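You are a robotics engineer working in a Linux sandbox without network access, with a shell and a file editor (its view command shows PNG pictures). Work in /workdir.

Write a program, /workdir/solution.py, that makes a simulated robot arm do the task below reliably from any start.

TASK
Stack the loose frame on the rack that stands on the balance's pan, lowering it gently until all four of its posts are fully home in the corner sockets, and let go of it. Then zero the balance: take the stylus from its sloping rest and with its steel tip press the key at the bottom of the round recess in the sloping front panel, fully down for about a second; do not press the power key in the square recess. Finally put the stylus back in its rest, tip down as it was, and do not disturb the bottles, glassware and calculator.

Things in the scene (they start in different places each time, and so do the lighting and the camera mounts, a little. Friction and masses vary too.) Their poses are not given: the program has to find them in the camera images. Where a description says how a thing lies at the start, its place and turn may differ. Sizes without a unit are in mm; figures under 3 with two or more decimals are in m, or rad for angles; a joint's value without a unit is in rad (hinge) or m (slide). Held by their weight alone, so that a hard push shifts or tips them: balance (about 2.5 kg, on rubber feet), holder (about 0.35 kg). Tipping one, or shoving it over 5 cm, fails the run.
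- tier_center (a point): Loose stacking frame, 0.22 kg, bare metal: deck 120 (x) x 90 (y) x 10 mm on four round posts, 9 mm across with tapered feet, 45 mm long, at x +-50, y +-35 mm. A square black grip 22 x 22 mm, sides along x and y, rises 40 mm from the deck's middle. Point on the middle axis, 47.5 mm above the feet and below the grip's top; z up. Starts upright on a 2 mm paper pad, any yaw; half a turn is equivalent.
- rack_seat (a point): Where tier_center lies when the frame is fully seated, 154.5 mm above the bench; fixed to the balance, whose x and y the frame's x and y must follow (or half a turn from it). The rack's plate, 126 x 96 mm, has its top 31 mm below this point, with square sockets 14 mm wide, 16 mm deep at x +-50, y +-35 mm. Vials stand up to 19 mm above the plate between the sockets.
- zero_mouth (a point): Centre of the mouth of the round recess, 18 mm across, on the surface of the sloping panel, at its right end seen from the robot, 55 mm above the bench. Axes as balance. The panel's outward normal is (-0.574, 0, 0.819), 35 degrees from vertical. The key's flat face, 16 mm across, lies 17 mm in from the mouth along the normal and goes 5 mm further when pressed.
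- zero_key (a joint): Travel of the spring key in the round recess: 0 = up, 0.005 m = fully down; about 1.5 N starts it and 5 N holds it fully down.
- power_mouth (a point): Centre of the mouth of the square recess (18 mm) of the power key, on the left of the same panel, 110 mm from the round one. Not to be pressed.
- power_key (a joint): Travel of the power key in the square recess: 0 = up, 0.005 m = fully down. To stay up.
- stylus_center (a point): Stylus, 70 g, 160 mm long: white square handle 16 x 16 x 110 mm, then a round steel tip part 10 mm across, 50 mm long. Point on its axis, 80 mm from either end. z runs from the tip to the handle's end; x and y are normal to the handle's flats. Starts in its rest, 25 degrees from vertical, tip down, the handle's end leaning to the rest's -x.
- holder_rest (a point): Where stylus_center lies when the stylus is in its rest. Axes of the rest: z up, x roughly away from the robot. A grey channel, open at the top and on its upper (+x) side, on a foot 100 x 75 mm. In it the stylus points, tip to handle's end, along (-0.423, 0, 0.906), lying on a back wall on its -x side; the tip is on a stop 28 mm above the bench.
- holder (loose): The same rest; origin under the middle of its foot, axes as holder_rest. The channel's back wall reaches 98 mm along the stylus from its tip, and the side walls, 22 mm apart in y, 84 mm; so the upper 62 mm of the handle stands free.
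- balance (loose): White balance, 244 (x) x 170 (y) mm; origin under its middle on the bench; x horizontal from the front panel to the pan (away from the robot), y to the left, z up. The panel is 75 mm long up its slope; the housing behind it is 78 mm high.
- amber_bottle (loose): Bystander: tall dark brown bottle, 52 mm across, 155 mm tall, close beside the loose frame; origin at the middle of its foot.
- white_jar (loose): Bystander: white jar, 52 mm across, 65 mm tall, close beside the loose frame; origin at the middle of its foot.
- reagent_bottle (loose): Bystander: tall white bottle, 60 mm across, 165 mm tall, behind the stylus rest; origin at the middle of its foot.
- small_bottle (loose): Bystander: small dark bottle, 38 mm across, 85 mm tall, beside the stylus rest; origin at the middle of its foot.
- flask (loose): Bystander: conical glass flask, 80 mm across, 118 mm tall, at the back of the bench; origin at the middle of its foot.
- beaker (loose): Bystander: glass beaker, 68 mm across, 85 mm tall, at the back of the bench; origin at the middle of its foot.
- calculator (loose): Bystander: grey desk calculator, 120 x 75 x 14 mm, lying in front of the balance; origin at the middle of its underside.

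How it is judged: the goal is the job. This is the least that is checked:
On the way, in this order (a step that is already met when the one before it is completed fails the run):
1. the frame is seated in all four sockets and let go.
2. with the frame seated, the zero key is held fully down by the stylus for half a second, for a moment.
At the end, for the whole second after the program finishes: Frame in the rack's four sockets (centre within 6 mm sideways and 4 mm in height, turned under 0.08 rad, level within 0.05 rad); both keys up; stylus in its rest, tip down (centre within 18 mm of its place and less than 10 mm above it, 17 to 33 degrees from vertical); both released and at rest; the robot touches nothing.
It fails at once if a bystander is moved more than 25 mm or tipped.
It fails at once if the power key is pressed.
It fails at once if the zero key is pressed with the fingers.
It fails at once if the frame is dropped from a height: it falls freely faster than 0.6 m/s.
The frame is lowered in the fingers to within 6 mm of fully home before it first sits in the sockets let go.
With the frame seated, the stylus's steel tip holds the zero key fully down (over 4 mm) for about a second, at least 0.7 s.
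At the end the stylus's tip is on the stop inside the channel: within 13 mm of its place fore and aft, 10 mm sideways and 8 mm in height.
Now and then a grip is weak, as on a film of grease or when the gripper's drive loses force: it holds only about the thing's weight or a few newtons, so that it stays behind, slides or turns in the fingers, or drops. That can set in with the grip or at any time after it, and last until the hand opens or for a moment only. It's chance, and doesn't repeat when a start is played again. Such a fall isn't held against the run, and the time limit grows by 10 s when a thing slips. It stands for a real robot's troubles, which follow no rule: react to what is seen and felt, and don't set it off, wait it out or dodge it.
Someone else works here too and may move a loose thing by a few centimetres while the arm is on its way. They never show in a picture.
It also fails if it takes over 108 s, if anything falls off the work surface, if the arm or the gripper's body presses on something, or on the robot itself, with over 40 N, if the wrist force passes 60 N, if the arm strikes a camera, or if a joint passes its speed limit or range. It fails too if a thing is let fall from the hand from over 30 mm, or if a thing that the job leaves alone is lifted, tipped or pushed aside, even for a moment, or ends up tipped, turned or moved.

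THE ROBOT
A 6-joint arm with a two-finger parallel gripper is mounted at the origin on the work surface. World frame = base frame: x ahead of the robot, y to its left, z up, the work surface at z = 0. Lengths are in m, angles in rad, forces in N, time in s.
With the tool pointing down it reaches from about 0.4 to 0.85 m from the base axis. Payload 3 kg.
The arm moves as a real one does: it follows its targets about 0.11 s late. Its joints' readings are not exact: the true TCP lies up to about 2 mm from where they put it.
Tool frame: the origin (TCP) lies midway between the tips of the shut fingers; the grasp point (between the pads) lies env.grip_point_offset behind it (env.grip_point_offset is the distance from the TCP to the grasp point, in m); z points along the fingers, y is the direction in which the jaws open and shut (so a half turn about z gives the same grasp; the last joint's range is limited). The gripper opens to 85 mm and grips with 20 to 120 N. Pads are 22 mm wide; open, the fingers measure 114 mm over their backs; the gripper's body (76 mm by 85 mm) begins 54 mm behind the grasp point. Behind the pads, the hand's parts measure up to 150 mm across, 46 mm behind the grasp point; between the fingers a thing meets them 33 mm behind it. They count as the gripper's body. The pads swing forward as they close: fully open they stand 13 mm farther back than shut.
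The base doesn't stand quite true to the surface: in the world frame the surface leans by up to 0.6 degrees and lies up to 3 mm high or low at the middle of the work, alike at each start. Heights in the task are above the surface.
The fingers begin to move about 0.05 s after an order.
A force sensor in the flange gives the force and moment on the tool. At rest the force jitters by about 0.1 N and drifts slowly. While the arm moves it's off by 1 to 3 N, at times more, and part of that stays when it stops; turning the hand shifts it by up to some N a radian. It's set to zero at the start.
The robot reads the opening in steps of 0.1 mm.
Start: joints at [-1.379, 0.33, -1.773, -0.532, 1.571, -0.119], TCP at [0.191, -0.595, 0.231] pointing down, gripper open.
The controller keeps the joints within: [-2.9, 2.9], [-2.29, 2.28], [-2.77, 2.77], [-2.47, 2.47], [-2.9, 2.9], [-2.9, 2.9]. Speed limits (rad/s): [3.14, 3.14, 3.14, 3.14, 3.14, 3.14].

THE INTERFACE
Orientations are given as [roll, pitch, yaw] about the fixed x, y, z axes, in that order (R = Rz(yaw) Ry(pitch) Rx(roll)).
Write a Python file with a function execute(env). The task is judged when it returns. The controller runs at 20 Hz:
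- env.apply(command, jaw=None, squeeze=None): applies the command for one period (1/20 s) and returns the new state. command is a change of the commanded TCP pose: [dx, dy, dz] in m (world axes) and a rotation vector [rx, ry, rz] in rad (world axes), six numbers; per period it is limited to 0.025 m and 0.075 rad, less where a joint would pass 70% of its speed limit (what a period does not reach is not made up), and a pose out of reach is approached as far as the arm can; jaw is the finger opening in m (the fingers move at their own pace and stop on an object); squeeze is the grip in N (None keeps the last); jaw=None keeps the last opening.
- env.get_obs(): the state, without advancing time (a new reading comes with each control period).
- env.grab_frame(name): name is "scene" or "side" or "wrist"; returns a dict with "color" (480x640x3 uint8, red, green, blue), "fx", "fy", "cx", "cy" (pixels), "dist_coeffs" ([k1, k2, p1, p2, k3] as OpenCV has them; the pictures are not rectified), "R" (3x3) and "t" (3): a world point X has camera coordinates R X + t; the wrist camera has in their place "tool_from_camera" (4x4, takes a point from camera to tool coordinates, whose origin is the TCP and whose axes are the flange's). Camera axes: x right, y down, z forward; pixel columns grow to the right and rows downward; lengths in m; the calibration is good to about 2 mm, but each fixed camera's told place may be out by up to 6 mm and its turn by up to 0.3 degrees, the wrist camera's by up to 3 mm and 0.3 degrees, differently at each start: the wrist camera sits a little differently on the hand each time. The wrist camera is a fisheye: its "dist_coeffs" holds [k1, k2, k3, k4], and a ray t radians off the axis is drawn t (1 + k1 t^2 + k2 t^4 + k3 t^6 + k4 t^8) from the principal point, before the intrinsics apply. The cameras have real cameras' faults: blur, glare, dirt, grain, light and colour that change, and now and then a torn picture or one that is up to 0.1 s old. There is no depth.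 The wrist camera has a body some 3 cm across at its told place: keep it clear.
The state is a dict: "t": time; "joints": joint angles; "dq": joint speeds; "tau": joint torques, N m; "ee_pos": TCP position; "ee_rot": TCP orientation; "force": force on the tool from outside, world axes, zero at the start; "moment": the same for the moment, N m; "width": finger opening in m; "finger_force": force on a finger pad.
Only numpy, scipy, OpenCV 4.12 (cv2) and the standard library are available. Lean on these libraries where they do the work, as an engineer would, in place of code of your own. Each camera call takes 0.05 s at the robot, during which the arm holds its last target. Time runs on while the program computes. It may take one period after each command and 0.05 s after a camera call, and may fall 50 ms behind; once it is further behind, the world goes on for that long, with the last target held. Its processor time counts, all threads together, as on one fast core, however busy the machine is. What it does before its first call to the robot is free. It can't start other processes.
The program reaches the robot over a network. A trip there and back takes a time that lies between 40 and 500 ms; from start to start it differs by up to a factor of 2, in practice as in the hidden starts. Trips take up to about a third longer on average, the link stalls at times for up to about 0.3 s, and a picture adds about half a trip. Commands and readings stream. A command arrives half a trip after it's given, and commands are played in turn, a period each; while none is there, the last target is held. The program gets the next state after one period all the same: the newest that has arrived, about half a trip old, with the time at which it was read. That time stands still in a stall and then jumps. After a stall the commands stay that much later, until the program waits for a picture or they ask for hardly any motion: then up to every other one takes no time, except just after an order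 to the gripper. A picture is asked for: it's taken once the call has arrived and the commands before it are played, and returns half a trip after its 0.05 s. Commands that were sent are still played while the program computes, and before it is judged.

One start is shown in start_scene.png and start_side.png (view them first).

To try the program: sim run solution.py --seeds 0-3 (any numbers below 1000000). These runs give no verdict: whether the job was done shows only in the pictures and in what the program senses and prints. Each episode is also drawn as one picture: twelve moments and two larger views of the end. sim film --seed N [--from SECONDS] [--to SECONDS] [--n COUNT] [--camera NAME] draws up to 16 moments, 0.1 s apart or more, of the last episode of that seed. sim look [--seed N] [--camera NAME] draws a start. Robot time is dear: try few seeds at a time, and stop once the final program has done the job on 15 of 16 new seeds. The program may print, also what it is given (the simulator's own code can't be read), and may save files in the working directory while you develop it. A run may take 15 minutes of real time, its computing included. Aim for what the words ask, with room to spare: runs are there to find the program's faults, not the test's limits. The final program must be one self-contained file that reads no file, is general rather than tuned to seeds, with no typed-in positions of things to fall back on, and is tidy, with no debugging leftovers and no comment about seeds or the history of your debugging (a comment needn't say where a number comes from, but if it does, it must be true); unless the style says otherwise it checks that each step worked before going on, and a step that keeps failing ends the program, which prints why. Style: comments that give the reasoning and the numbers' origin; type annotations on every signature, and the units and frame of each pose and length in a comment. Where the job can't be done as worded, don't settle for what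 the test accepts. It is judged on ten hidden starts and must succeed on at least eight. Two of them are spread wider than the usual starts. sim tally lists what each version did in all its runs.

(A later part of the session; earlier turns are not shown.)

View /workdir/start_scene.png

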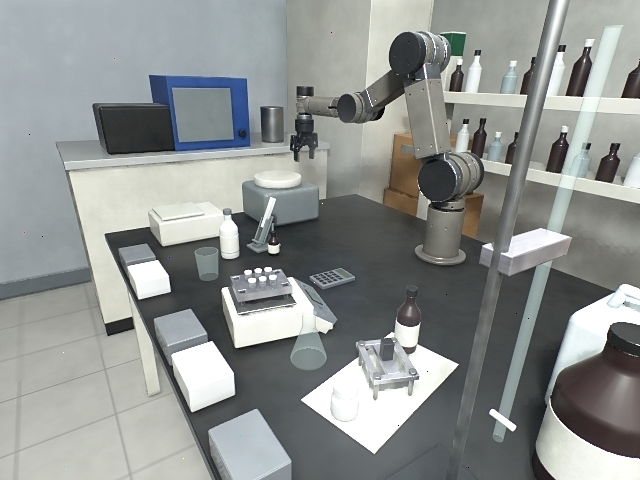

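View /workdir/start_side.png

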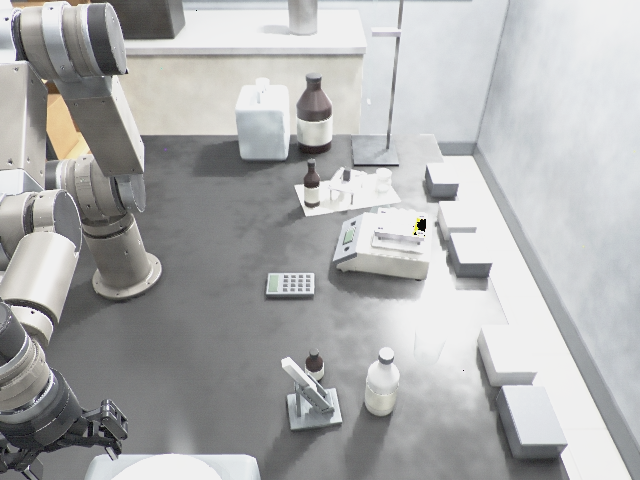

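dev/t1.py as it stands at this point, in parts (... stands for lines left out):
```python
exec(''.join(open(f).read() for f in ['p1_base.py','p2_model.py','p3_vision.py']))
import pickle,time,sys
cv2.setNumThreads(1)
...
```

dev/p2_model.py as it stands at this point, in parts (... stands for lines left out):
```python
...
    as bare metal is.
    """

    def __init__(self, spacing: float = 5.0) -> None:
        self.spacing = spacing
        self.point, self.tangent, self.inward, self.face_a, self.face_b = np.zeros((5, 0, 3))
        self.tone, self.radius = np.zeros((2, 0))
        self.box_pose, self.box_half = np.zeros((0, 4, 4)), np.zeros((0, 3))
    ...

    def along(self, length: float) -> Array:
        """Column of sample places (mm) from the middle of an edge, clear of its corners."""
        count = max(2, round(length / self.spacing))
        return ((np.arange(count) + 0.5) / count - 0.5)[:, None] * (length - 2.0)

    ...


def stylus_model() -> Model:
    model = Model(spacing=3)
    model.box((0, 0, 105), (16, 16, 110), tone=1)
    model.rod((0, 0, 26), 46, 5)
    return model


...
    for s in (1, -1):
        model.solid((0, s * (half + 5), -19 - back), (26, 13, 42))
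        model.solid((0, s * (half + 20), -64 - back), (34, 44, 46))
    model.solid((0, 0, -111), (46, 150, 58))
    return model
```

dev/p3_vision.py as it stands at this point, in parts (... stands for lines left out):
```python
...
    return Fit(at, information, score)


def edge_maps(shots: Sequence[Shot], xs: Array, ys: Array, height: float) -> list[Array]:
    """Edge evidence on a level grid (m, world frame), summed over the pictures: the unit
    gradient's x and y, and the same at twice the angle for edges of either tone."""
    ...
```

```bash
cd /workdir/dev; python3 - <<'E'
s=open('p2_model.py').read()
s=s.replace('''    def __init__(self, spacing: float = 5.0) -> None:
        self.spacing = spacing
''','''    def __init__(self, spacing: float = 5.0, least: int = 2) -> None:
        self.spacing, self.least = spacing, least  # mm between points; fewest points on an edge
''').replace("max(2, round(length / self.spacing))","max(self.least, round(length / self.spacing))")
s=s.replace('''    model = Model(spacing=3)
    model.box((0, 0, 105), (16, 16, 110), tone=1)
    model.rod((0, 0, 26), 46, 5)
''','''    model = Model(spacing=4, least=14)  # the short edges are what shows a slide along its axis
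    model.box((0, 0, 105), (16, 16, 110), tone=1)
    model.rod((0, 0, 27), 42, 5)
    angle = np.linspace(-0.8, 0.8, 9)  # the rounded tip's outline, seen from the +x side
    model.add(np.eye(4), np.tile(5 * EZ, (9, 1)), np.c_[0 * angle, np.cos(angle), np.sin(angle)],
              EZ, 0, radius=-5)
''').replace("(46, 150, 58)","(42, 150, 58)")
open('p2_model.py','w').write(s)

s=open('p3_vision.py').read()
s=s.replace('''def edge_maps(''','''def shortlist(shot: Shot, model: Model, poses: Array, typical: Array, count: int) -> list[Array]:
    """The `count` best of many poses (m, world frame), by a quick look at the edges that are
    in view at the `typical` pose."""
    ray = model.point - carry(inverse(typical), shot.camera[:3, 3])
    aside = np.cross(model.tangent, ray)
    local = model.point + aside * (model.radius / np.linalg.norm(aside, axis=1))[:, None]
    pick = np.flatnonzero(shot.sees(carry(typical, local), [(model, typical)]))[::2]
    if not len(pick):
        return []
    pixel, ahead = (shot.project(points @ poses[:, :3, :3].transpose(0, 2, 1) + poses[:, None, :3, 3])
                    for points in (local[pick], local[pick] + 1e-4 * model.tangent[pick]))
    gx, gy = cv2.split(shot.gradient)
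    doubled = cv2.merge([gx * gx - gy * gy, 2 * gx * gy]) / (gx * gx + gy * gy + 4 * shot.grain ** 2)[..., None]
    evidence = sample(cv2.GaussianBlur(doubled, (0, 0), 1.0), pixel)
    du, dv = np.moveaxis(ahead - pixel, 2, 0)
    votes = ((evidence[..., 0] * (dv * dv - du * du) - evidence[..., 1] * 2 * du * dv)
             / (du * du + dv * dv + 1e-12)).sum(1)
    found = []
    for _ in range(count):
        best = votes.argmax()
        found.append(poses[best])
        votes[np.abs(pixel - pixel[best]).max((1, 2)) < 3] = -np.inf
    return found


def edge_maps(''')
open('p3_vision.py','w').write(s)

s=open('p4_arm.py').read()
a=s.index('    def settle(');b=s.index('    def set_jaw(')
s=s[:a]+'''    def force(self, settle: float = 0.2) -> Array:
        """Mean force reading (N, world axes) at rest, `settle` s after the last command's effect
        can first be read."""
        self.wait(self.trip + settle)
        readings = []
        for _ in range(4):
            self.step(self.target)
            readings.append(self.state["force"])
        return np.mean(readings, axis=0)

    def shoot(self) -> Shot:
        """A wrist picture with the arm at rest, so that its age does not matter."""
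        for _ in range(4):
            self.wait(0.25)
            asked = self.state["t"]
            frame = self.env.grab_frame("wrist")
            self.state = self.env.get_obs()
            self.trips.append((self.state["t"] - asked - PERIOD) / 1.5)
            if np.abs(self.state["dq"]).max() < 0.03:
                break
        if np.linalg.norm(self.state["ee_pos"] - self.target[:3, 3]) > 6 * MM:
            self.target = self.tool()  # the controller fell short of the commands
        return Shot(frame, self.tool(), self.state["width"])

'''+s[b:]
s=s.replace('''        self.target = self.tool()

    def tool''','''        self.target = self.tool()
        self.trips = [0.3]  # s; a picture takes its period and a trip and a half

    @property
    def trip(self) -> float:
        """Time (s) to the robot and back."""
        return float(np.median(self.trips))

    def tool''')
a=s.index('    def feel(')
s=s[:a]+'''    def feel(self, goal: Array, speed: float, zero: Array, limit: float) -> bool:
        """Creep to a near tool pose (m, world frame) at `speed` (m/s). True if stopped by a force
        of `limit` (N) against the way, over the reading `zero` (N, world axes).

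        Contact is stiff (up to 20 N/mm) and is read a trip late, so the target is never let
        run far ahead of the newest reading, and on contact it returns to that reading.
        """
        start, first = self.target, self.state["ee_pos"]
        way, turn = goal[:3, 3] - start[:3, 3], twist(start, goal)[3:]
        length = np.linalg.norm(way) + 1e-9
        direction = way / length
        lag = (start[:3, 3] - first) @ direction
        lag = lag if abs(lag) < 1 * MM else 0.0  # a standing offset, unless still under way

        def after(gone: float) -> Array:
            return shifted(start @ pose(turn=turn * gone / length), gone * direction)

        gone, idle = 0.0, 0
        while idle < 30:
            seen = (self.state["ee_pos"] - start[:3, 3]) @ direction + lag
            force = self.state["force"] - zero
            if -force @ direction > limit or np.linalg.norm(force) > 2 * limit + 3:
                self.step(after(min(gone, seen + 0.3 * MM)))
                return True
            if gone >= length and gone - seen < 0.8 * MM:
                break
            if gone < length and gone - seen < 0.4 * speed + 1 * MM:
                gone, idle = min(gone + speed * PERIOD, length), 0
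            else:
                idle += 1
            self.step(after(gone))
        return False


'''
open('p4_arm.py','w').write(s)

s=open('p5_scene.py').read()
s=s.rstrip()+'''

    def hold(self, thing: Thing, at: Array, grasp_point: Array) -> None:
        """The thing is between the pads at pose `at` (m, tool frame): they fix its place along
        the tool's y axis and its turn about the others. `grasp_point`: m, tool frame."""
        lever = adjoint(inverse(at) @ pose(grasp_point))
        self.put(thing, at, lever @ spread((2, 0.25, 2), (0.15, 2, 0.15)) @ lever.T, held=True)

    def track_held(self, thing: Thing, shot: Shot, grasp_point: Array) -> bool:
        """Find a held thing again, even if it has slid or turned between the pads."""
        self.aim(shot)
        now = shot.tool @ thing.at
        lever = adjoint(inverse(thing.at) @ pose(grasp_point))
        doubt = lever @ spread((3, 1, 3), (0.4, 3, 0.4)) @ lever.T
        turned = np.array([shot.tool @ pose(grasp_point, turn * EY) @ pose(-grasp_point) @ thing.at
                           for turn in np.arange(-45, 46, 1.5) * DEG])
        slides = np.tile(np.eye(4), (3, 22, 1, 1))
        slides[..., 2, 3] = np.arange(-30, 24, 2.5) * MM
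        slides[..., :3, 3] += np.arange(-1, 2)[:, None, None] * 5 * MM * np.cross(thing.at[1, :3], EZ)
        poses = (turned[:, None] @ slides.reshape(-1, 4, 4)).reshape(-1, 4, 4)
        stayed = align([shot], thing.model, now, now, doubt, (), (3, 2, 1.5, 1.5))
        fit = self.best_fit([shot], thing.model, [now, *shortlist(shot, thing.model, poses, now, 4)], doubt)
        print('   held',thing.name,round(stayed.score,2),round(fit.score,2),np.round(twist(now,fit.at)*[1e3,1e3,1e3,57,57,57],1)) #DBG
        if fit.score < 1.1 * stayed.score:
            fit = stayed
        if fit.score < FOUND:
            return False
        change = twist(now, fit.at)
        if np.linalg.norm(change[:3]) > 2.5 * MM or np.linalg.norm(change[3:]) > 2 * DEG:
            # Keep what the pads fix, and take the slide and the turn from the picture.
            slip = twist(pose(grasp_point), inverse(shot.tool) @ fit.at @ inverse(thing.at) @ pose(grasp_point))
            moved = nudged(pose(grasp_point), slip * (1, 0, 1, 0, 1, 0)) @ pose(-grasp_point)
            self.hold(thing, moved @ thing.at, grasp_point)
        else:
            self.cov[thing.slot, thing.slot] += lever @ spread((0.3, 0, 0.3), (0, 0.2, 0)) @ lever.T
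        self.correct(thing, shot, fit.at)
        return True


'''
open('p5_scene.py','w').write(s)
E
cat > p6_job.py <<'E'
# ------------------------------------------------------------------ the job

TRIES = 5
OPEN = 85 * MM
BENCH = np.array([0.26, -0.56]), np.array([0.82, 0.56])  # corners (m, world x and y) of the reach
FRAME_GRASP = 81 * MM    # above its feet: fingertips 7 mm over the deck, palm clear of the grip
STYLUS_GRASP = 133 * MM  # from its tip: fingertips clear of the rest, palm clear of the handle's end
BOTTLE_TOP = 165 * MM    # the tallest bystander
CREEP = 0.009            # m/s wherever something may be in the way: contact then peaks near 30 N
TOUCH = 0.003            # m/s where contact is expected


class Retry(Exception):
    """A step went wrong in a way that doing it again can mend."""


class Job:
    def __init__(self, env: Any) -> None:
        self.scene = Scene()
        self.loaded_rest = rest_model(True)
        self.arm = Arm(env)
        self.grasp_point = -env.grip_point_offset * EZ  # m, tool frame
        self.grip_width = 0.0                           # m, on the thing now held
        self.bottle = np.zeros(3)                       # the amber bottle's foot: m, world frame
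        self.zeroed = False

    def say(self, text: str) -> None:
        print(f"{self.arm.state['t']:5.1f} s  {text}")

    def persist(self, what: str, step: Callable[[], None]) -> None:
        for _ in range(TRIES):
            try:
                return step()
            except Retry as reason:
                self.say(f"{what}: {reason}")
        raise Failure(f"could not {what} in {TRIES} tries")

    # ---- looking

    def survey(self) -> None:
        """Find everything from above. The hand turns between views to show the camera's mount."""
        scene, shots = self.scene, []
        wanted = [(scene.balance, scene.balance.model, np.arange(-0.9, 0.9, 0.05)),
                  (scene.frame, scene.frame.model, np.arange(0, np.pi, 0.075)),
                  (scene.rest, self.loaded_rest, np.arange(-1.2, 1.2, 0.07))]
        for x, height, ys in ((0.44, 0.30, (-0.28, 0, 0.28)), (0.40, 0.25, (0.3, 0.1, -0.1, -0.3))):
            for y in ys:
                self.arm.move(hand_pose((x, y, height), 1.8 * y))
                shots.append(self.arm.shoot())
            for thing, model, yaws in wanted:
                if thing.at is None:
                    for shot in shots:
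                        scene.aim(shot)
                    fit = scene.best_fit(shots, model, scan(shots, model, *BENCH, yaws, 4 * MM, 8), LOOSE)
                    self.say(f"{thing.name} {fit.at[:3,3]} {heading(fit.at):.2f} {fit.score:.2f}") #DBG
                    if fit.score > FOUND:
                        scene.put(thing, fit.at, LOOSE)
                        if thing is scene.balance:
                            for shot in sorted(shots, key=lambda s: abs(s.tool[1, 3] - fit.at[1, 3])):
                                scene.correct(thing, shot)
            missing = [thing.name for thing, _, _ in wanted if thing.at is None]
            if not missing:
                self.bottle = find_amber_bottle(shots, scene.frame.at[:3, 3])
                self.say(f"bottle {self.bottle}") #DBG
                return
        raise Failure("cannot find the " + " or the ".join(missing))

    def look(self, *things: Thing) -> Shot:
        """Take a picture and bring the things up to date; glare or a torn picture gets two more."""
        for _ in range(3):
            shot = self.arm.shoot()
            self.watch_grip()
            lost = [thing.name for thing in things if not self.see(thing, shot)]
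            if not lost:
                return shot
        raise Retry(f"lost sight of the {lost[0]}")

    def see(self, thing: Thing, shot: Shot) -> bool:
        scene = self.scene
        if thing.held:
            return scene.track_held(thing, shot, self.grasp_point)
        if thing is not scene.stylus:
            return scene.track(thing, shot)
        # In its rest the stylus has 3 mm of play sideways.
        scene.put(thing, scene.rest.at @ STYLUS_AT_REST, spread((2, 2.5, 2), (1.5, 1.5, 3)))
        return scene.correct(thing, shot) > 1.4 * FOUND

    # ---- handling

    def watch_grip(self) -> None:
        """Raise if the fingers have closed on nothing where they held something."""
        for thing in self.scene.things:
            if thing.held and self.arm.state["width"] < 0.5 * self.grip_width:
                thing.at, thing.held = self.arm.tool() @ thing.at, False
                raise Retry(f"the {thing.name} slipped out of the fingers")

    def haul(self, goal: Array, speed: float = 0.25) -> None:
        """Move the tool to a pose (m, world frame) with something in the fingers."""
        self.arm.move(goal, speed, watch=self.watch_grip)

    def rise(self, height: float, speed: float = 0.25) -> None:
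        """Bring the TCP straight up to at least `height` (m, world frame)."""
        if height > self.arm.target[2, 3] + 1 * MM:
            self.haul(shifted(self.arm.target, (height - self.arm.target[2, 3]) * EZ), speed)

    def travel(self, goal: Array, height: float, speed: float) -> None:
        """Up to a TCP `height` (m), across, and down to a tool pose (m, world frame)."""
        if np.linalg.norm((goal - self.arm.target)[:2, 3]) > 0.03 or abs(twist(goal, self.arm.target)[5]) > 0.3:
            self.rise(height, speed)
            self.haul(shifted(goal, max(height - goal[2, 3], 0) * EZ), speed)
        self.haul(goal, speed)

    def close_on(self, thing: Thing, size: float, squeeze: float) -> None:
        """Grip a thing that is `size` (m) across with `squeeze` (N) and note how it is held."""
        width = self.arm.set_jaw(0.0, squeeze)
        self.say(f"grip {width} {self.arm.state['finger_force']}") #DBG
        if abs(width - size) > 3 * MM:
            self.arm.set_jaw(OPEN)
            raise Retry(f"the fingers closed to {width / MM:.0f} mm, not on the {thing.name}")
        # The pads centre it and square its flats to the tool's y axis.
        at = inverse(self.arm.tool()) @ thing.at
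        flat = at[:3, np.abs(at[1, :3]).argmax()]
        square = pose(self.grasp_point, np.cross(flat * np.sign(flat[1]), EY)) @ pose(-self.grasp_point)
        at = square @ at
        at[1, 3] = 0.0
        self.scene.hold(thing, at, self.grasp_point)
        self.grip_width = width

    def let_go(self, thing: Thing) -> None:
        self.scene.put(thing, self.arm.tool() @ thing.at, spread((2, 2, 2), (1, 1, 1.5)))
        self.arm.set_jaw(OPEN)

    def tool_for(self, thing: Thing, at: Array) -> Array:
        """The tool pose that brings the held thing to pose `at` (both m, world frame)."""
        return at @ inverse(thing.at)

    def slip_since(self, thing: Thing, before: Array) -> bool:
        """Whether the held thing has left the pose `before` (m, tool frame) by more than the
        camera's error in it can explain."""
        change = twist(before, thing.at)
        return bool(np.linalg.norm(change[:3]) > 6 * MM or np.linalg.norm(change[3:]) > 4 * DEG)

    # ---- the frame

    def stack_frame(self) -> None:
        if not self.scene.frame.held:
            self.pick_frame()
        self.seat_frame()

    def frame_grasp(self, quarter: int) -> Array:
        """Tool pose (m, world frame) on the frame's grip, turned by `quarter` right angles."""
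        return (self.scene.frame.at @ pose(FRAME_GRASP * EZ) @ hand_pose((0, 0, 0), quarter * np.pi / 2)
                @ pose(-self.grasp_point))

    def pick_frame(self) -> None:
        arm, frame = self.arm, self.scene.frame

        def awkward(quarter: int) -> float:
            """The open hand is 150 mm across its jaws, so they must not point at the bottle."""
            grasp = self.frame_grasp(quarter)
            x, y, _ = np.abs(carry(inverse(grasp), self.bottle))
            gap = np.hypot(max(x - 20 * MM, 0), max(y - 75 * MM, 0)) - 26 * MM
            return abs(joints_for(grasp)[5]) + 100 * max(0.04 - gap, 0) + 10 * (joint_room(grasp) < 0.2)

        quarter = min(range(4), key=awkward)
        self.travel(shifted(self.frame_grasp(quarter), 0.13 * EZ), 0.24, 0.4)
        self.look(frame)
        quarter = min(range(4), key=awkward)
        self.close_in(lambda: self.frame_grasp(quarter), 45 * MM, frame)
        self.close_on(frame, 22 * MM, 50)
        stood, before = arm.target @ frame.at, frame.at
        self.haul(shifted(arm.target, 14 * MM * EZ), 0.06)
        self.look(frame)
        if self.slip_since(frame, before):
            zero = arm.force(0)
            arm.feel(shifted(self.tool_for(frame, stood), -1 * MM * EZ), 0.006, zero, 2.0)
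            self.let_go(frame)
            raise Retry("the frame slid in the fingers")

    def close_in(self, grasp: Callable[[], Array], hover: float, *things: Thing) -> None:
        """Bring the open fingers to the tool pose `grasp()` (m, world frame), looking from `hover`
        (m) above it and again when there, as the thing may be moved up to the last moment."""
        for _ in range(3):
            self.arm.move(shifted(grasp(), hover * EZ), 0.2)
            self.look(*things)
            if np.linalg.norm((grasp() - self.arm.target)[:2, 3]) > 8 * MM:
                continue
            self.arm.move(grasp(), 0.08)
            self.look(*things)
            miss = twist(self.arm.target, grasp())
            if np.linalg.norm(miss[:3]) < 5 * MM and np.linalg.norm(miss[3:]) < 5 * DEG:
                if np.linalg.norm(miss[:2]) > 1.5 * MM:
                    self.arm.move(grasp(), 0.05)
                return
            self.rise(self.arm.target[2, 3] + hover)
        raise Retry(f"the {things[-1].name} does not stay where it was seen")

    def seat_frame(self) -> None:
        arm, scene = self.arm, self.scene
        frame, balance = scene.frame, scene.balance
        seat = min((SEAT, SEAT @ pose(turn=np.pi * EZ)),
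                   key=lambda at: abs(joints_for(self.tool_for(frame, balance.at @ at))[5]))

        def above(height: float) -> Array:
            """Tool pose (m, world frame) with the feet `height` (m) over the sockets' floor."""
            return self.tool_for(frame, balance.at @ seat @ pose(height * EZ))

        over_vials = SOCKET_DEPTH + 24 * MM
        self.travel(above(over_vials + 20 * MM), BOTTLE_TOP + FRAME_GRASP - 15 * MM, 0.25)
        self.look(frame, balance)
        self.line_up(lambda: above(over_vials), frame, balance)
        zero = arm.force(0)
        if not arm.feel(above(2.5 * MM), CREEP, zero, 4.0):
            arm.feel(above(-4 * MM), TOUCH, zero, 2.5)
        self.say(f"felt {arm.state['force']-zero} {twist(balance.at @ seat, arm.tool() @ frame.at)}") #DBG
        # Force alone cannot tell home from a slipping grip, so look before letting go.
        shot = self.look(frame, balance)
        miss = twist(balance.at @ seat, shot.tool @ frame.at)
        self.say(f"miss {miss}") #DBG
        if np.abs(miss[:2]).max() > 4 * MM or miss[2] > 3.5 * MM:
            self.rise(above(over_vials)[2, 3], 0.08)
            raise Retry(f"the posts stopped {miss[2] / MM:.0f} mm short of home")
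        self.let_go(frame)
        self.rise(arm.target[2, 3] + 55 * MM, 0.2)
        self.look(balance, frame)
        miss = twist(balance.at @ seat, frame.at)
        self.say(f"miss {miss}") #DBG
        if np.abs(miss[:3]).max() > 4.5 * MM or np.abs(miss[3:]).max() > 0.05:
            raise Retry("the frame does not sit in its sockets")
        self.say("frame seated")

    def line_up(self, goal: Callable[[], Array], held: Thing, target: Thing) -> None:
        """Go to the tool pose `goal()` (m, world frame) and look, until looking changes nothing."""
        for _ in range(3):
            self.haul(goal(), 0.12)
            self.look(held, target)
            miss = twist(self.arm.target @ held.at, goal() @ held.at)
            if np.linalg.norm(miss[:3]) < 3 * MM and np.linalg.norm(miss[3:]) < 2 * DEG:
                self.haul(goal(), 0.05)
                return
        raise Retry(f"the {held.name} will not stay lined up with the {target.name}")

    # ---- the stylus

    def zero_balance(self) -> None:
        if not self.scene.stylus.held:
            self.pick_stylus()
        self.press_key()

    def stylus_grasp(self, at: Array, angle: float) -> Array:
        """Tool pose (m, world frame) on the handle of a stylus at pose `at` (m, world frame), the
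        fingers at `angle` (rad) to its axis."""
        return at @ hand_pose(STYLUS_GRASP * EZ, 0, -angle) @ pose(-self.grasp_point)

    def grip_angle(self) -> float:
        """The arm cannot point along the stylus this near its base, so it holds it at the angle
        (rad) that leaves the joints room both at the rest and at the key."""
        rest, key = self.scene.rest.at @ STYLUS_AT_REST, self.scene.balance.at @ ZERO_MOUTH
        places = (rest, shifted(rest, 0.17 * EZ), key @ pose(0.04 * EZ), key @ pose(-0.025 * EZ))
        return max(np.array([45, 50, 55, 40, 35]) * DEG,
                   key=lambda angle: min(0.15, *(joint_room(self.stylus_grasp(at, angle)) for at in places)))

    def pick_stylus(self) -> None:
        arm, scene = self.arm, self.scene
        rest, stylus = scene.rest, scene.stylus
        angle = self.grip_angle()
        scene.put(stylus, rest.at @ STYLUS_AT_REST, LOOSE)
        self.travel(shifted(self.stylus_grasp(stylus.at, angle), 0.11 * EZ), 0.235, 0.4)
        self.look(rest, stylus)
        self.close_in(lambda: self.stylus_grasp(stylus.at, angle), 55 * MM, rest, stylus)
        # A light grip, so that the stylus slides before a collision can build up much force.
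        self.close_on(stylus, 16 * MM, 40)
        before = stylus.at
        self.haul(shifted(arm.target, 14 * MM * EZ), 0.06)
        self.look(stylus)
        if self.slip_since(stylus, before):
            self.lower_stylus()
            raise Retry("the stylus slid in the fingers")

    def carry_stylus(self, goal: Array) -> None:
        """Take the stylus over the bottles to a pose (m, world frame); over the stacked frame
        too if the way passes it."""
        stylus = self.scene.stylus
        tool = self.tool_for(stylus, goal)
        way = np.linspace((self.arm.target @ stylus.at)[:2, 3], goal[:2, 3], 20)
        near = np.linalg.norm(way - self.scene.balance.at[:2, 3], axis=1).min() < 0.1
        drop = max((tool - goal)[2, 3], (self.arm.target - self.arm.target @ stylus.at)[2, 3])
        self.travel(tool, (0.215 if near else BOTTLE_TOP + 10 * MM) + drop, 0.25)

    def press_key(self) -> None:
        arm, scene = self.arm, self.scene
        stylus, balance = scene.stylus, scene.balance

        def tip_at(depth: float) -> Array:
            """Tool pose (m, world frame) with the tip `depth` (m) inside the recess."""
            return self.tool_for(stylus, balance.at @ ZERO_MOUTH @ pose(-depth * EZ))

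        before = stylus.at
        self.carry_stylus(balance.at @ ZERO_MOUTH @ pose(45 * MM * EZ))
        self.look(stylus, balance)
        if self.slip_since(stylus, before):
            self.persist("put the stylus back", self.return_stylus)
            raise Retry("the stylus slid in the fingers")
        self.line_up(lambda: tip_at(-15 * MM), stylus, balance)
        before, normal = stylus.at, (balance.at @ PANEL)[:3, 2]
        zero = arm.force(0)
        pressed = False
        # The key meets the tip at 17 mm, and its spring gives 5 mm to stop in.
        if not arm.feel(tip_at(14 * MM), CREEP, zero, 3.0) and arm.feel(tip_at(25 * MM), 0.005, zero, 2.3):
            pressed = self.bottom_key(normal, zero)
        depth = -(inverse(balance.at @ ZERO_MOUTH) @ arm.tool() @ stylus.at)[2, 3]
        self.haul(shifted(arm.target, (depth + 20 * MM) * normal), 0.08)
        self.look(stylus, balance)
        slid = self.slip_since(stylus, before)
        if pressed and depth > 18 * MM and not slid:
            self.say(f"zero key held down, the tip {depth / MM:.0f} mm in")
            return
        if slid:
            self.persist("put the stylus back", self.return_stylus)
        raise Retry(f"the key did not go fully down (tip {depth / MM:.0f} mm in)")

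    def bottom_key(self, normal: Array, zero: Array) -> bool:
        """With the tip on the key, push it to its stop and hold it there for about a second.
        `normal`: the panel's (world axes); `zero`: the force reading when free (N)."""
        arm = self.arm
        for _ in range(6):
            push = (arm.force(0.1) - zero) @ normal
            self.say(f"push {push:.1f} {arm.state['ee_pos']}") #DBG
            if push > 6.0:  # more than the spring's 5 N: this is the stop
                arm.wait(max(0.6 - arm.trip, 0))
                push = (arm.force(0) - zero) @ normal
                self.say(f"push {push:.1f} {arm.state['ee_pos']}") #DBG
                return bool(push > 5.0)
            # The spring rises from 1.5 to 5 N over the 5 mm, which tells the travel that is left.
            left = np.clip((5.0 - push) / 3.5 * 5 * MM, 0, 3 * MM)
            arm.move(shifted(arm.target, -(0.7 * left + 0.5 * MM) * normal), 0.02)
        return False

    def return_stylus(self) -> None:
        scene = self.scene
        rest, stylus = scene.rest, scene.stylus
        if not stylus.held:
            self.pick_stylus()
        self.carry_stylus(shifted(rest.at @ STYLUS_AT_REST, 0.11 * EZ))
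        self.look(stylus, rest)
        self.line_up(lambda: self.tool_for(stylus, shifted(rest.at @ STYLUS_AT_REST, 0.05 * EZ)), stylus, rest)
        self.lower_stylus()
        self.rise(self.arm.target[2, 3] + 60 * MM, 0.2)
        self.look(rest, stylus)
        miss = twist(rest.at @ STYLUS_AT_REST, stylus.at)
        self.say(f"miss {miss}") #DBG
        if np.abs(miss[:3]).max() > 6 * MM:
            raise Retry("the stylus does not lie on its stop")
        self.say("stylus back in its rest")

    def lower_stylus(self) -> None:
        """From above its place in the channel, lower the stylus onto the stop and let go."""
        arm, rest, stylus = self.arm, self.scene.rest, self.scene.stylus
        home = rest.at @ STYLUS_AT_REST @ pose(1.5 * MM * EX)  # just off the back wall
        zero = arm.force(0)
        if not arm.feel(self.tool_for(stylus, home @ pose(3 * MM * EZ)), 0.012, zero, 3.0):
            arm.feel(self.tool_for(stylus, home @ pose(-3 * MM * EZ)), TOUCH, zero, 1.5)
        self.say(f"felt {arm.state['force']-zero} {twist(home, arm.tool() @ stylus.at)}") #DBG
        shot = self.look(stylus, rest)
        miss = twist(rest.at @ STYLUS_AT_REST, shot.tool @ stylus.at)
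        self.say(f"miss {miss}") #DBG
        if np.abs(miss[:3]).max() > 7 * MM or np.abs(miss[3:5]).max() > 8 * DEG:
            self.rise(arm.target[2, 3] + 0.09, 0.1)
            raise Retry("the stylus stopped short of its place")
        self.let_go(stylus)

    def run(self) -> None:
        self.survey()
        self.persist("stack the frame", self.stack_frame)
        self.persist("zero the balance", self.zero_balance)
        self.persist("put the stylus back", self.return_stylus)


def execute(env: Any) -> None:
    cv2.setNumThreads(1)
    job = Job(env)
    try:
        job.run()
    except Failure as reason:
        job.say(f"giving up: {reason}")
E
cat >> p3_vision.py <<'E'
def find_amber_bottle(shots: Sequence[Shot], near: Array) -> Array:
    """Foot (m, world frame) of the amber bottle that stands within 0.2 m of the point `near`:
    the place above which all the pictures show brown, at the height of its shoulder."""
    span = np.arange(-0.2, 0.2, 4 * MM)
    grid = np.dstack([*np.meshgrid(near[0] + span, near[1] + span), np.zeros((len(span),) * 2)])
    brown = np.zeros(grid.shape[:2], np.float32)
    for shot in shots:
        red, green, blue = cv2.split(cv2.blur(shot.color, (3, 3)).astype(np.float32))
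        redness = (red - green) / (red + green + blue + 60)
        redness = np.clip(redness - np.median(redness), 0, 0.06)
        for height in (0.095, 0.11):
            brown += sample(redness, shot.project(grid + height * EZ))
    return grid[np.unravel_index(cv2.GaussianBlur(brown, (0, 0), 3).argmax(), brown.shape)]


E
sh build.sh; cd ..; sim run dev/run.py --seeds 2-3
```

```text
seed 2: ran (106.3 s, 6.42 s of it while the program computed)
  peaks (forces smoothed over 0.04 s; joint_speed as a share of its limit): {'wrist_N': 21.49, 'joint_speed': 0.41}; upsets: ['balance was moved 19 mm at 24.1 s']
  printed:
      5.6 s  balance [ 0.5735 -0.0112  0.0007] -0.18 0.52
       corr balance 0.81 [-0.8  0.1 -2.3 -0.   0.1  0.1] mount [ 0.   0.2 -0.7  0.4  0.   0. ]
       corr balance 0.48 [ 0.1  1.8  0.3  0.1 -0.1  0. ] mount [-0.1 -1.2 -1.1  2.   0.2 -0.2]
       corr balance 0.62 [ 2.7 -0.5  2.  -0.2 -0.2  0.1] mount [-0.4 -1.6 -1.   3.9 -3.1  0.2]
      5.6 s  frame [ 0.5841 -0.2961 -0.0006] 1.60 0.47
      5.6 s  stylus rest [ 0.3852  0.417  -0.0006] -0.24 0.51
      5.6 s  bottle [ 0.6961 -0.2681  0.    ]
       track frame 0.52 0.52 [ 0.2 -0.2  0.6  0.4 -0.3 -0.2]
       corr frame 0.53 [ 0.2 -0.1  0.6  0.5 -0.3 -0.2] mount [-0.4 -1.4 -0.9  4.6 -2.9  0.3]
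       track frame 0.53 0.53 [ 0.6  0.9 -2.5 -0.3 -0.3  0.1]
       corr frame 0.52 [ 0.4  0.6 -1.9 -0.3 -0.2  0.1] mount [-0.4 -1.5 -1.2  4.1 -2.8  0.4]
       track frame 0.47 0.47 [ 0.2 -0.2 -0.4 -0.2 -0.3 -0. ]
       corr frame 0.47 [ 0.  -0.2 -0.3 -0.2 -0.2  0. ] mount [-0.4 -1.5 -1.2  4.  -2.7  0.5]
     14.3 s  grip 0.021252 53.66105854511261
       held frame 0.47 0.48 [ 1.2 -3.3 -1.5 -2.9 -0.1 -0.3]
       corr frame 0.46 [ 1.1 -0.5 -0.8 -0.2  0.1  0. ] mount [ 0.7 -1.4 -1.4  3.9 -3.2  1.4]
       held frame 0.57 0.57 [-0.5  0.3  2.3  1.3  0.1  0. ]
       corr frame 0.55 [-0.4 -0.3  1.4  0.5 -0.   0. ] mount [ 0.4 -1.3 -1.1  4.1 -3.2  1.1]
       track balance 0.66 0.66 [-0.3  2.1  0.1 -0.2  0.3  0.5]
       corr balance 0.66 [-0.4  2.   0.1 -0.2  0.2  0.3] mount [ 0.3 -0.8 -0.9  3.8 -3.3  0.6]
       held frame 0.54 0.54 [-0.4  0.9  0.7  1.1  0.1 -0.1]
       corr frame 0.53 [-0.3  0.2  0.1  0.4  0.  -0. ] mount [ 0.2 -0.8 -0.9  3.8 -3.3  0.5]
       track balance 0.65 0.65 [-0.2 -0.  -0.1 -0.7  0.3  0.1]
       corr balance 0.63 [-0.1  0.4 -0.1 -0.4  0.2  0.2] mount [ 0.1 -0.6 -0.8  4.2 -2.8  0.7]
     24.4 s  felt [-1.1713 -0.2337  7.7494] [-0.0006 -0.      0.0148 -0.0012  0.002   0.0002]
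       held frame 0.5 0.51 [-0.6  0.5  0.6  0.7  0.1 -0. ]
       corr frame 0.49 [-0.4  0.2  0.2  0.3 -0.  -0. ] mount [-0.  -0.6 -0.8  4.2 -2.8  0.7]
       track balance 0.24 0.54 [20.  -5.1  4.  -0.6  0.   0.3]
       corr balance 0.54 [ 0.1 -0.6  0.6 -0.4 -0.2 -0.1] mount [-0.  -0.5 -0.7  4.5 -2.8  0.7]
     25.0 s  miss [ 0.0179 -0.0037  0.0099 -0.0125  0.005  -0.0032]
     26.0 s  stack the frame: the posts stopped 10 mm short of home
       held frame 0.6 0.6 [-0.  -0.1  0.9  0.2  0.1  0. ]
       corr frame 0.59 [ 0.  -0.2  0.5  0.   0.   0. ] mount [ 0.  -0.5 -0.7  4.5 -2.9  0.7]
       track balance 0.63 0.63 [-2.  -0.9 -4.1  0.1  0.1 -0.2]
       corr balance 0.61 [-0.5 -0.8 -0.8 -0.  -0.1 -0.1] mount [ 0.  -0.4 -0.8  4.6 -2.9  0.7]
       held frame 0.55 0.56 [-0.2  0.1 -0.1  0.1  0.1 -0.1]
       corr frame 0.55 [-0.1  0.1 -0.1  0.1  0.  -0. ] mount [ 0.  -0.4 -0.8  4.6 -3.   0.6]
       track balance 0.65 0.65 [-1.7 -0.4 -3.1 -0.   0.2 -0.2]
       corr balance 0.62 [-0.5 -0.3 -0.9 -0.1  0.  -0.1] mount [ 0.  -0.4 -0.8  4.7 -3.   0.6]
     33.7 s  felt [-1.8001 -9.2541  1.7   ] [ 0.      0.0003  0.0035 -0.0012  0.     -0.0006]
       held frame 0.55 0.56 [ 0.  -6.2 -1.4 -5.4 -0.  -0.1]
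       corr frame 0.55 [-0.2  0.1 -0.7  0.   0.  -0. ] mount [ 0.  -0.4 -0.8  4.7 -3.   0.5]
       track balance 0.57 0.57 [-1.   0.3 -2.6  0.   0.2  0.1]
       corr balance 0.56 [-0.3  0.4 -1.2 -0.   0.   0.1] mount [ 0.  -0.4 -0.9  4.7 -3.   0.5]
     34.3 s  miss [-0.0002  0.0006  0.0034 -0.0005  0.001  -0.0032]
       track balance 0.6 0.6 [-0.9 -0.1 -2.3  0.3  0.2 -0.2]
       corr balance 0.59 [-0.4 -0.2 -1.3  0.2  0.  -0.1] mount [ 0.  -0.4 -0.9  4.7 -2.9  0.5]
       track frame 0.6 0.6 [-0.2  5.2 -6.4 -0.5 -0.2 -0.4]
       corr frame 0.6 [ 0.1 -0.1 -0.1 -0.2 -0.1 -0. ] mount [-0.  -0.4 -0.9  4.5 -2.9  0.6]
     36.6 s  miss [-0.0006  0.0054 -0.0024 -0.0115 -0.0034 -0.0089]
     36.6 s  stack the frame: the frame does not sit in its sockets
       track frame 0.54 0.54 [ 2.  -0.3 -0.3  0.2 -0.7  0.6]
       corr frame 0.53 [ 1.4 -0.3  0.1  0.1 -0.4  0.2] mount [ 0.  -0.6 -1.   4.9 -3.2  0.3]
       track frame 0.46 0.46 [ 1.7  0.5 -4.4  0.2 -0.2  0.2]
       corr frame 0.44 [ 0.7  0.3 -2.7  0.1  0.   0.2] mount [ 0.  -0.7 -1.1  4.9 -3.2  0.3]
       track frame 0.43 0.43 [ 0.4 -1.1 -0.5 -0.5 -0.   0.2]
       corr frame 0.42 [ 0.3 -0.8 -0.4 -0.3 -0.   0.1] mount [-0.  -0.6 -1.2  5.1 -3.1  0.3]
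     43.7 s  grip 0.021252 51.88640534877777
       held frame 0.58 0.58 [-0.7 -0.9  0.5 -0.   0.5 -0. ]
       corr frame 0.57 [-0.8 -0.7  0.5  0.1  0.5  0. ] mount [ 0.2 -0.7 -1.   5.1 -3.4  0.5]
       held frame 0.56 0.56 [-0.  -0.2 -0.1 -0.   0.1  0. ]
       corr frame 0.56 [-0.  -0.2  0.   0.   0.1  0. ] mount [ 0.3 -0.7 -1.   5.1 -3.4  0.5]
       track balance 0.58 0.58 [-0.4 -1.4 -2.3  0.5 -0.1 -0.3]
       corr balance 0.57 [-0.4 -1.8 -1.2  0.4  0.1 -0. ] mount [ 0.2 -0.3 -1.   5.7 -3.3  0.6]
       held frame 0.54 0.54 [ 0.2 -0.2 -0.3 -0.1 -0.1  0.1]
       corr frame 0.53 [ 0.  -0.1 -0.  -0.   0.   0. ] mount [ 0.2 -0.3 -1.   5.7 -3.3  0.7]
       track balance 0.58 0.58 [-0.3 -0.1 -2.1  0.3 -0.4 -0.1]
       corr balance 0.56 [-0.6 -0.2 -1.3  0.3 -0.1 -0. ] mount [ 0.1 -0.2 -1.   5.8 -2.9  0.9]
     55.3 s  felt [-1.2993  0.0144  4.5804] [-0.0004  0.0006 -0.0017  0.0001  0.0021 -0.0007]
       held frame 0.53 0.54 [-1.4 -0.7  1.7 -0.1  0.9 -0.2]
       corr frame 0.48 [-0.3 -0.4  0.4  0.1  0.1 -0. ] mount [ 0.2 -0.2 -1.   5.8 -2.9  0.8]
       track balance 0.45 0.45 [ 1.4  0.7 -0.   0.4  0.1 -0.4]
       corr balance 0.44 [ 1.2  0.5  0.   0.2  0.2 -0.2] mount [ 0.2 -0.1 -1.   6.3 -2.9  0.9]
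     55.8 s  miss [-0.      0.0007 -0.0017  0.0012  0.0065  0.0029]
       track balance 0.46 0.46 [0.3 0.6 1.1 0.4 0.2 0. ]
       corr balance 0.45 [ 0.1  0.4  0.7  0.2  0.2 -0. ] mount [ 0.2  0.1 -1.   6.9 -2.8  0.9]
       track frame 0.5 0.5 [ 0.8  0.5 -2.4  0.1 -0.5  0.1]
       corr frame 0.51 [ 1.1  0.6 -2.4  0.1 -0.8  0.1] mount [ 0.2  0.2 -1.3  6.9 -2.9  0.9]
     58.2 s  miss [ 0.0012  0.0014 -0.0042  0.0047 -0.006   0.0044]
     58.2 s  frame seated
       track stylus rest 0.72 0.72 [ 0.6 -2.4  0.9 -0.1 -0.2 -0.5]
       corr stylus rest 0.72 [ 0.6 -2.3  0.9 -0.1 -0.2 -0.5] mount [ 0.2  0.1 -1.3  6.8 -2.9  0.8]
       corr stylus 0.75 [-1.2  0.3  0.5  0.2  0.5 -1.5] mount [ 0.2  0.1 -1.4  6.9 -2.9  0.8]
       track stylus rest 0.68 0.68 [ 0.4 -0.5  0.2 -0.  -0.2 -0. ]
       corr stylus rest 0.68 [ 0.3 -0.4  0.1 -0.  -0.2 -0. ] mount [ 0.2  0.1 -1.4  6.9 -2.8  0.8]
       corr stylus 0.68 [-0.8 -0.2  0.6  0.   0.2  2. ] mount [ 0.2  0.1 -1.4  6.9 -2.9  0.8]
       track stylus rest 0.72 0.72 [-0.8  0.8  1.6  0.   0.   0.3]
       corr stylus rest 0.72 [-0.9  0.8  1.2  0.   0.   0.2] mount [ 0.2  0.  -1.3  6.8 -2.9  0.8]
       corr stylus 0.43 [-1.7  0.3 -0.9 -0.4 -1.6 -2.9] mount [ 0.2  0.1 -1.5  6.7 -2.9  0.8]
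       track stylus rest 0.64 0.64 [-0.7  0.5 -0.7  0.  -0.1 -0.3]
       corr stylus rest 0.64 [-0.6  0.4 -0.3  0.  -0.  -0.2] mount [ 0.2  0.1 -1.6  6.7 -2.9  0.8]
       corr stylus 0.74 [-0.8 -0.   0.3  0.  -0.2  2.3] mount [ 0.2  0.1 -1.6  6.7 -2.9  0.8]
       track stylus rest 0.73 0.73 [ 0.5 -0.2  1.3 -0.  -0.1  0.4]
       corr stylus rest 0.72 [ 0.4 -0.1  0.8 -0.  -0.   0.2] mount [ 0.2  0.1 -1.6  6.7 -2.9  0.7]
       corr stylus 0.56 [-0.9 -0.  -0.2 -0.4 -1.3 -3.1] mount [ 0.2  0.1 -1.7  6.7 -2.9  0.7]
       track stylus rest 0.68 0.68 [-0.4 -0.4 -0.6  0.   0.  -0.4]
       corr stylus rest 0.68 [-0.3 -0.4 -0.4  0.   0.  -0.2] mount [ 0.2  0.1 -1.7  6.7 -2.9  0.7]
       corr stylus 0.7 [-1.1 -0.2 -0.1  0.   0.1  2. ] mount [ 0.2  0.1 -1.7  6.7 -2.9  0.7]
       track stylus rest 0.72 0.72 [ 0.4  0.3  0.8 -0.  -0.1  0.3]
       corr stylus rest 0.72 [ 0.3  0.3  0.6 -0.  -0.   0.2] mount [ 0.2  0.1 -1.7  6.7 -2.9  0.7]
       corr stylus 0.53 [-1.1  0.  -0.4 -0.4 -1.2 -2.3] mount [ 0.2  0.1 -1.8  6.7 -2.9  0.6]
     72.2 s  grip 0.015456 42.513248920440674
       held stylus 0.62 0.62 [ 5.1 -0.   2.1 -0.5 -2.4  0.2]
       corr stylus 0.61 [ 0.   0.   0.  -0.4  0.   0.1] mount [ 0.3  0.  -1.8  6.6 -3.3  0.3]
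       held stylus 0.71 0.71 [-0.5  0.1  0.2 -0.2  0.8  0.3]
       corr stylus 0.7 [-0.2  0.1  0.2 -0.2  0.4  0.1] mount [ 0.4  0.  -1.8  6.7 -3.5  0.3]
       track balance 0.76 0.76 [-1.3 -0.4 -0.5  0.6 -0.4 -0.3]
       corr balance 0.74 [-1.4 -0.6 -0.6  0.4 -0.3 -0.3] mount [ 0.3  0.2 -1.8  7.  -3.1  0.3]
       held stylus 0.67 0.67 [ 0.4 -0.1  0.5 -0.2  0.   0.2]
       corr stylus 0.66 [ 0.1  0.   0.2 -0.2  0.   0.1] mount [ 0.3  0.2 -1.8  7.  -3.3  0.3]
       track balance 0.73 0.73 [-0.2  0.3  0.4  0.4 -0.3 -0.1]
       corr balance 0.72 [-0.4  0.1  0.2  0.3 -0.2 -0.1] mount [ 0.3  0.2 -1.8  7.  -3.1  0.4]
     85.8 s  push 3.6 [ 0.3862 -0.0362  0.1279]
     86.6 s  push 3.7 [ 0.3866 -0.0363  0.1273]
     87.3 s  push 19.1 [ 0.3882 -0.0368  0.1258]
     88.1 s  push 20.1 [ 0.3882 -0.0368  0.1258]
       held stylus 0.69 0.69 [ 0.9 -0.1  0.6 -0.2 -0.1  0.2]
       corr stylus 0.68 [ 0.3  0.   0.1 -0.2 -0.1  0.1] mount [ 0.4  0.2 -1.8  7.  -3.3  0.3]
       track balance 0.73 0.73 [-0.  -0.   0.1  0.4 -0.2  0. ]
       corr balance 0.72 [-0.2 -0.3  0.   0.2 -0.1  0. ] mount [ 0.3  0.2 -1.8  7.  -3.2  0.4]
     89.7 s  zero key held down, the tip 23 mm in
       held stylus 0.58 0.6 [ 0.1 -0.1 -0.2 -0.4 -0.3  0.3]
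       corr stylus 0.56 [ 0.2  0.   0.1 -0.2 -0.1  0.1] mount [ 0.4  0.2 -1.8  7.  -3.4  0.4]
       track stylus rest 0.68 0.68 [-0.3 -1.3 -2.3 -0.  -0.  -0.2]
       corr stylus rest 0.67 [-0.  -1.3 -0.8 -0.   0.  -0.1] mount [ 0.4  0.2 -1.8  7.  -3.4  0.3]
       held stylus 0.51 0.41 [ 1.4  3.  -0.4  0.9 -2.  -0.3]
       corr stylus 0.5 [-0.1  0.1 -0.3 -0.2 -0.1  0.1] mount [ 0.5  0.2 -1.8  7.  -3.6  0.2]
       track stylus rest 0.68 0.68 [ 0.2  0.6  0.4  0.  -0.   0. ]
       corr stylus rest 0.68 [ 0.2  0.6  0.2  0.  -0.   0. ] mount [ 0.5  0.2 -1.8  7.  -3.6  0.2]
    101.7 s  felt [-1.0665 -0.209   3.1971] [ 0.0005 -0.0001  0.0023 -0.0001 -0.0005 -0.0014]
       held stylus 0.7 0.69 [-2.1  0.   0.  -0.1  2.   0.1]
       corr stylus 0.67 [-0.5 -0.  -0.2 -0.2  0.2  0. ] mount [ 0.5  0.1 -1.8  7.  -3.7  0.2]
       track stylus rest 0.69 0.69 [ 0.5  0.5  0.9 -0.1  0.1  0. ]
       corr stylus rest 0.69 [ 0.4  0.6  0.7 -0.1  0.1 -0. ] mount [ 0.5  0.2 -1.8  7.  -3.8  0.1]
    102.4 s  miss [ 0.0013 -0.0002  0.0016  0.0004  0.001  -0.0013]
       track stylus rest 0.7 0.7 [ 0.9  0.6  0.5  0.2 -0.1  0.2]
       corr stylus rest 0.7 [ 0.8  0.6  0.3  0.1 -0.   0.1] mount [ 0.5  0.1 -1.8  6.9 -3.8  0.2]
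       corr stylus 0.63 [ 0.   0.5  0.3  0.5 -0.4  0.3] mount [ 0.5  0.1 -1.8  6.9 -3.8  0.2]
    104.7 s  miss [ 0.      0.0005  0.0003  0.0083 -0.0072  0.0058]
    104.7 s  stylus back in its rest
    saved /workdir/data/r6_8371.pkl
seed 3: ran (66.19 s, 4.29 s of it while the program computed)
  peaks (forces smoothed over 0.04 s; joint_speed as a share of its limit): {'wrist_N': 9.86, 'joint_speed': 0.47}; upsets: ['balance was moved 25 mm at 7.8 s']
  printed:
      5.3 s  balance [0.5645 0.08   0.0019] 0.03 0.56
       corr balance 0.67 [-0.7  0.4 -1.2  0.1  0.1  0.1] mount [ 0.   0.1 -0.4  0.3  0.1  0.1]
       corr balance 0.67 [ 1.8 -0.7  0.6 -0.1 -0.1  0.1] mount [-0.7 -0.6 -0.5  1.2 -1.7  1.5]
       corr balance 0.5 [ 1.1  0.7  1.2  0.2 -0.1 -0. ] mount [-0.7 -0.6 -0.5  2.6 -0.1  1.5]
      5.3 s  frame [ 0.5601 -0.2867  0.0003] 2.58 0.45
      5.3 s  stylus rest [0.5666 0.2515 0.0017] -0.00 0.46
      5.3 s  bottle [ 0.4481 -0.3067  0.    ]
       track frame 0.52 0.52 [-0.8 -0.4  0.7  0.  -0.2 -0.3]
       corr frame 0.52 [-0.8 -0.5  0.8  0.1 -0.2 -0.2] mount [-0.7 -0.6 -0.3  2.9 -0.1  1.5]
       track frame 0.57 0.57 [-0.7  0.1  0.1  0.  -0.2  0.2]
       corr frame 0.57 [-0.7  0.1  0.1  0.  -0.2  0.1] mount [-0.7 -0.4 -0.2  3.4 -0.2  1.5]
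       track frame 0.51 0.51 [-0.5 -0.5 -0.2 -0.1 -0.2  0.1]
       corr frame 0.51 [-0.5 -0.5 -0.2 -0.1 -0.1  0.1] mount [-0.6 -0.4 -0.2  3.7 -0.3  1.4]
     13.6 s  grip 0.021252 53.49845051765442
       held frame 0.47 0.48 [-0.8 -0.7  0.1 -0.   0.4  0. ]
       corr frame 0.47 [-0.6 -0.7 -0.   0.   0.2  0. ] mount [ 0.1 -0.3 -0.2  3.7 -0.6  2.2]
       held frame 0.55 0.61 [ 1.7 -0.3 -1.   0.   0.2  0.1]
       corr frame 0.59 [ 1.3 -0.2 -0.6  0.1  0.3  0. ] mount [ 0.3 -0.4 -0.4  3.6 -0.7  2.3]
       track balance 0.19 0.63 [-11.7  21.3   0.2  -0.2  -0.1   0.1]
       corr balance 0.63 [ 0.2 -0.3 -0.1 -0.2 -0.1  0.1] mount [ 0.3 -0.4 -0.4  3.5 -0.8  2.3]
       held frame 0.57 0.57 [ 0.9 -0.4 -1.1 -0.1 -0.   0.1]
       corr frame 0.56 [ 0.6 -0.1 -0.3  0.   0.1  0. ] mount [ 0.3 -0.4 -0.5  3.5 -0.8  2.4]
       track balance 0.57 0.57 [ 0.3 -0.2 -1.1 -0.2 -0.3 -0. ]
       corr balance 0.56 [ 0.2 -0.1 -0.8 -0.1 -0.3  0. ] mount [ 0.3 -0.5 -0.6  3.2 -0.8  2.4]
     25.9 s  felt [ 0.3879 -0.314   3.9647] [-0.0002  0.0001  0.0008  0.0002  0.0019 -0.0001]
       held frame 0.56 0.56 [ 0.1 -0.8  0.  -0.2  0.3  0.1]
       corr frame 0.55 [ 0.2 -0.6  0.1  0.1  0.2  0. ] mount [ 0.5 -0.5 -0.6  3.2 -0.8  2.6]
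       track balance 0.53 0.53 [-0.1  0.6  1.   0.2  0.2  0. ]
       corr balance 0.53 [-0.   0.5  0.7  0.2  0.2  0. ] mount [ 0.5 -0.5 -0.5  3.3 -0.7  2.6]
     26.4 s  miss [-0.0002  0.      0.0001  0.0022  0.0064 -0.0001]
       track balance 0.47 0.47 [-0.2  0.2  1.1  0.2  0.4 -0. ]
       corr balance 0.46 [-0.2  0.2  0.9  0.1  0.4 -0. ] mount [ 0.4 -0.4 -0.5  3.6 -0.7  2.7]
       track frame 0.48 0.48 [ 0.7 -0.3 -1.  -0.3 -0.1  0.2]
       corr frame 0.48 [ 0.8 -0.5 -1.1 -0.5 -0.2  0.1] mount [ 0.4 -0.5 -0.7  3.6 -0.6  2.7]
     28.6 s  miss [ 0.0009 -0.0004 -0.0014 -0.0051  0.0062  0.0032]
     28.6 s  frame seated
       track stylus rest 0.68 0.68 [ 0.2 -0.2 -2.1 -0.  -0.1  0.4]
       corr stylus rest 0.68 [ 0.2 -0.2 -2.2 -0.  -0.1  0.4] mount [ 0.4 -0.4 -0.9  3.6 -0.6  2.7]
       corr stylus 0.67 [ 0.7 -0.2  3.1  0.   1.3  1.3] mount [ 0.5 -0.7 -0.5  3.6 -0.7  2.7]
       track stylus rest 0.69 0.69 [ 0.3 -0.6  0.5 -0.2 -0.1  0.1]
       corr stylus rest 0.69 [ 0.2 -0.6  0.4 -0.1 -0.1  0.1] mount [ 0.5 -0.7 -0.5  3.6 -0.7  2.7]
       corr stylus 0.7 [ 0.5 -0.5  2.  -0.1  0.7  2.3] mount [ 0.5 -1.  -0.3  3.6 -0.7  2.6]
       track stylus rest 0.71 0.71 [ 0.4  0.   1.2 -0.1 -0.1  0.1]
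       corr stylus rest 0.71 [ 0.2  0.   0.9 -0.1 -0.   0.1] mount [ 0.5 -1.  -0.3  3.6 -0.8  2.6]
       corr stylus 0.54 [-0.6 -0.   0.5 -0.  -0.1  2.8] mount [ 0.5 -1.1 -0.3  3.6 -0.8  2.6]
     34.3 s  grip 0.015318 43.68856430053711
       held stylus 0.69 0.7 [ 4.8 -0.3  1.7 -0.3 -2.4  0.2]
       corr stylus 0.68 [ 0.2 -0.2 -0.2 -0.2 -0.4  0.1] mount [ 0.5 -1.1 -0.4  3.6 -1.1  2.3]
       held stylus 0.56 0.56 [ 0.6  0.1  0.1 -0.1 -0.4  0.1]
       corr stylus 0.55 [ 0.4  0.1  0.1 -0.1 -0.2  0. ] mount [ 0.6 -1.1 -0.4  3.5 -1.3  2.2]
       track balance 0.71 0.72 [-0.2 -0.8 -0.6  0.2 -0.2 -0.3]
       corr balance 0.71 [-0.2 -0.8 -0.6  0.1 -0.2 -0.3] mount [ 0.6 -1.  -0.4  4.  -1.2  2. ]
       held stylus 0.66 0.66 [ 0.4 -0.3  0.1 -0.3 -0.4  0.2]
       corr stylus 0.65 [ 0.2 -0.2  0.  -0.2 -0.1  0. ] mount [ 0.6 -1.  -0.4  4.  -1.5  1.7]
       track balance 0.73 0.73 [-0.1  0.9  0.1  0.1 -0.1  0. ]
       corr balance 0.73 [-0.2  0.8  0.1  0.  -0.1  0. ] mount [ 0.6 -1.  -0.4  3.9 -1.6  1.8]
     47.0 s  push 3.1 [0.3568 0.0391 0.1314]
     47.8 s  push 4.7 [0.358  0.0391 0.1296]
     48.4 s  push 9.5 [0.3585 0.0394 0.129 ]
     49.1 s  push 9.8 [0.3585 0.0394 0.129 ]
       held stylus 0.55 0.55 [ 0.1  0.1 -0.1 -0.1 -0.3  0.1]
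       corr stylus 0.55 [ 0.1  0.1 -0.  -0.1 -0.1  0. ] mount [ 0.7 -1.  -0.5  3.9 -1.7  1.7]
       track balance 0.74 0.74 [ 0.3 -0.9  0.4  0.1 -0.1 -0.1]
       corr balance 0.74 [ 0.2 -0.8  0.2  0.1 -0.  -0. ] mount [ 0.7 -1.  -0.5  3.8 -1.7  1.7]
     50.7 s  zero key held down, the tip 22 mm in
       held stylus 0.62 0.63 [ 0.6 -0.9 -0.  -0.6 -0.7  0.3]
       corr stylus 0.57 [-0.1 -0.5  0.1 -0.2  0.   0.1] mount [ 0.7 -1.1 -0.5  3.8 -2.   1.5]
       track stylus rest 0.68 0.68 [-3.1 -0.2 -0.4 -0.1  0.   0.4]
       corr stylus rest 0.67 [-2.6 -0.2  0.2 -0.   0.   0.2] mount [ 0.7 -0.9 -0.5  4.5 -2.1  1.4]
       held stylus 0.65 0.66 [ 0.8 -0.3 -0.1 -0.3 -1.   0.3]
       corr stylus 0.63 [ 0.3 -0.1  0.  -0.1 -0.2  0.1] mount [ 0.8 -0.9 -0.5  4.5 -2.4  1.3]
       track stylus rest 0.68 0.68 [-0.8 -0.5  0.5  0.   0.   0.3]
       corr stylus rest 0.68 [-0.8 -0.5  0.3  0.   0.   0.2] mount [ 0.8 -0.9 -0.5  4.4 -2.3  1.3]
     62.0 s  felt [-1.3116  0.3751  5.2668] [ 0.0003 -0.0004  0.0021  0.0001 -0.0013  0.0008]
       held stylus 0.64 0.65 [ 2.6 -0.5 -0.2 -0.5 -2.7  0.1]
       corr stylus 0.63 [-0.3 -0.1 -0.2 -0.1  0.1  0. ] mount [ 0.8 -0.9 -0.5  4.4 -2.5  1.2]
       track stylus rest 0.66 0.66 [ 0.8 -0.3  1.6 -0.1  0.1  0. ]
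       corr stylus rest 0.66 [ 0.6 -0.3  1.1 -0.1  0.1  0. ] mount [ 0.8 -0.9 -0.5  4.5 -2.5  1.2]
     62.5 s  miss [ 0.0011 -0.0001  0.0014  0.0004 -0.001   0.0007]
       track stylus rest 0.69 0.69 [ 0.2  0.3 -0.   0.  -0.2  0.1]
       corr stylus rest 0.69 [ 0.2  0.3 -0.   0.  -0.1  0. ] mount [ 0.8 -1.  -0.5  4.5 -2.4  1.3]
       corr stylus 0.7 [0.8 0.  1.6 0.6 0.2 2.6] mount [ 0.8 -1.1 -0.3  4.4 -2.5  1.3]
     64.7 s  miss [0.0007 0.     0.0014 0.011  0.0041 0.0457]
     64.7 s  stylus back in its rest
    saved /workdir/data/r5_8372.pkl
seed 2 drawn, picture: /workdir/pics/film_8_2.png
seed 3 drawn, picture: /workdir/pics/film_8_3.png
2 run
```

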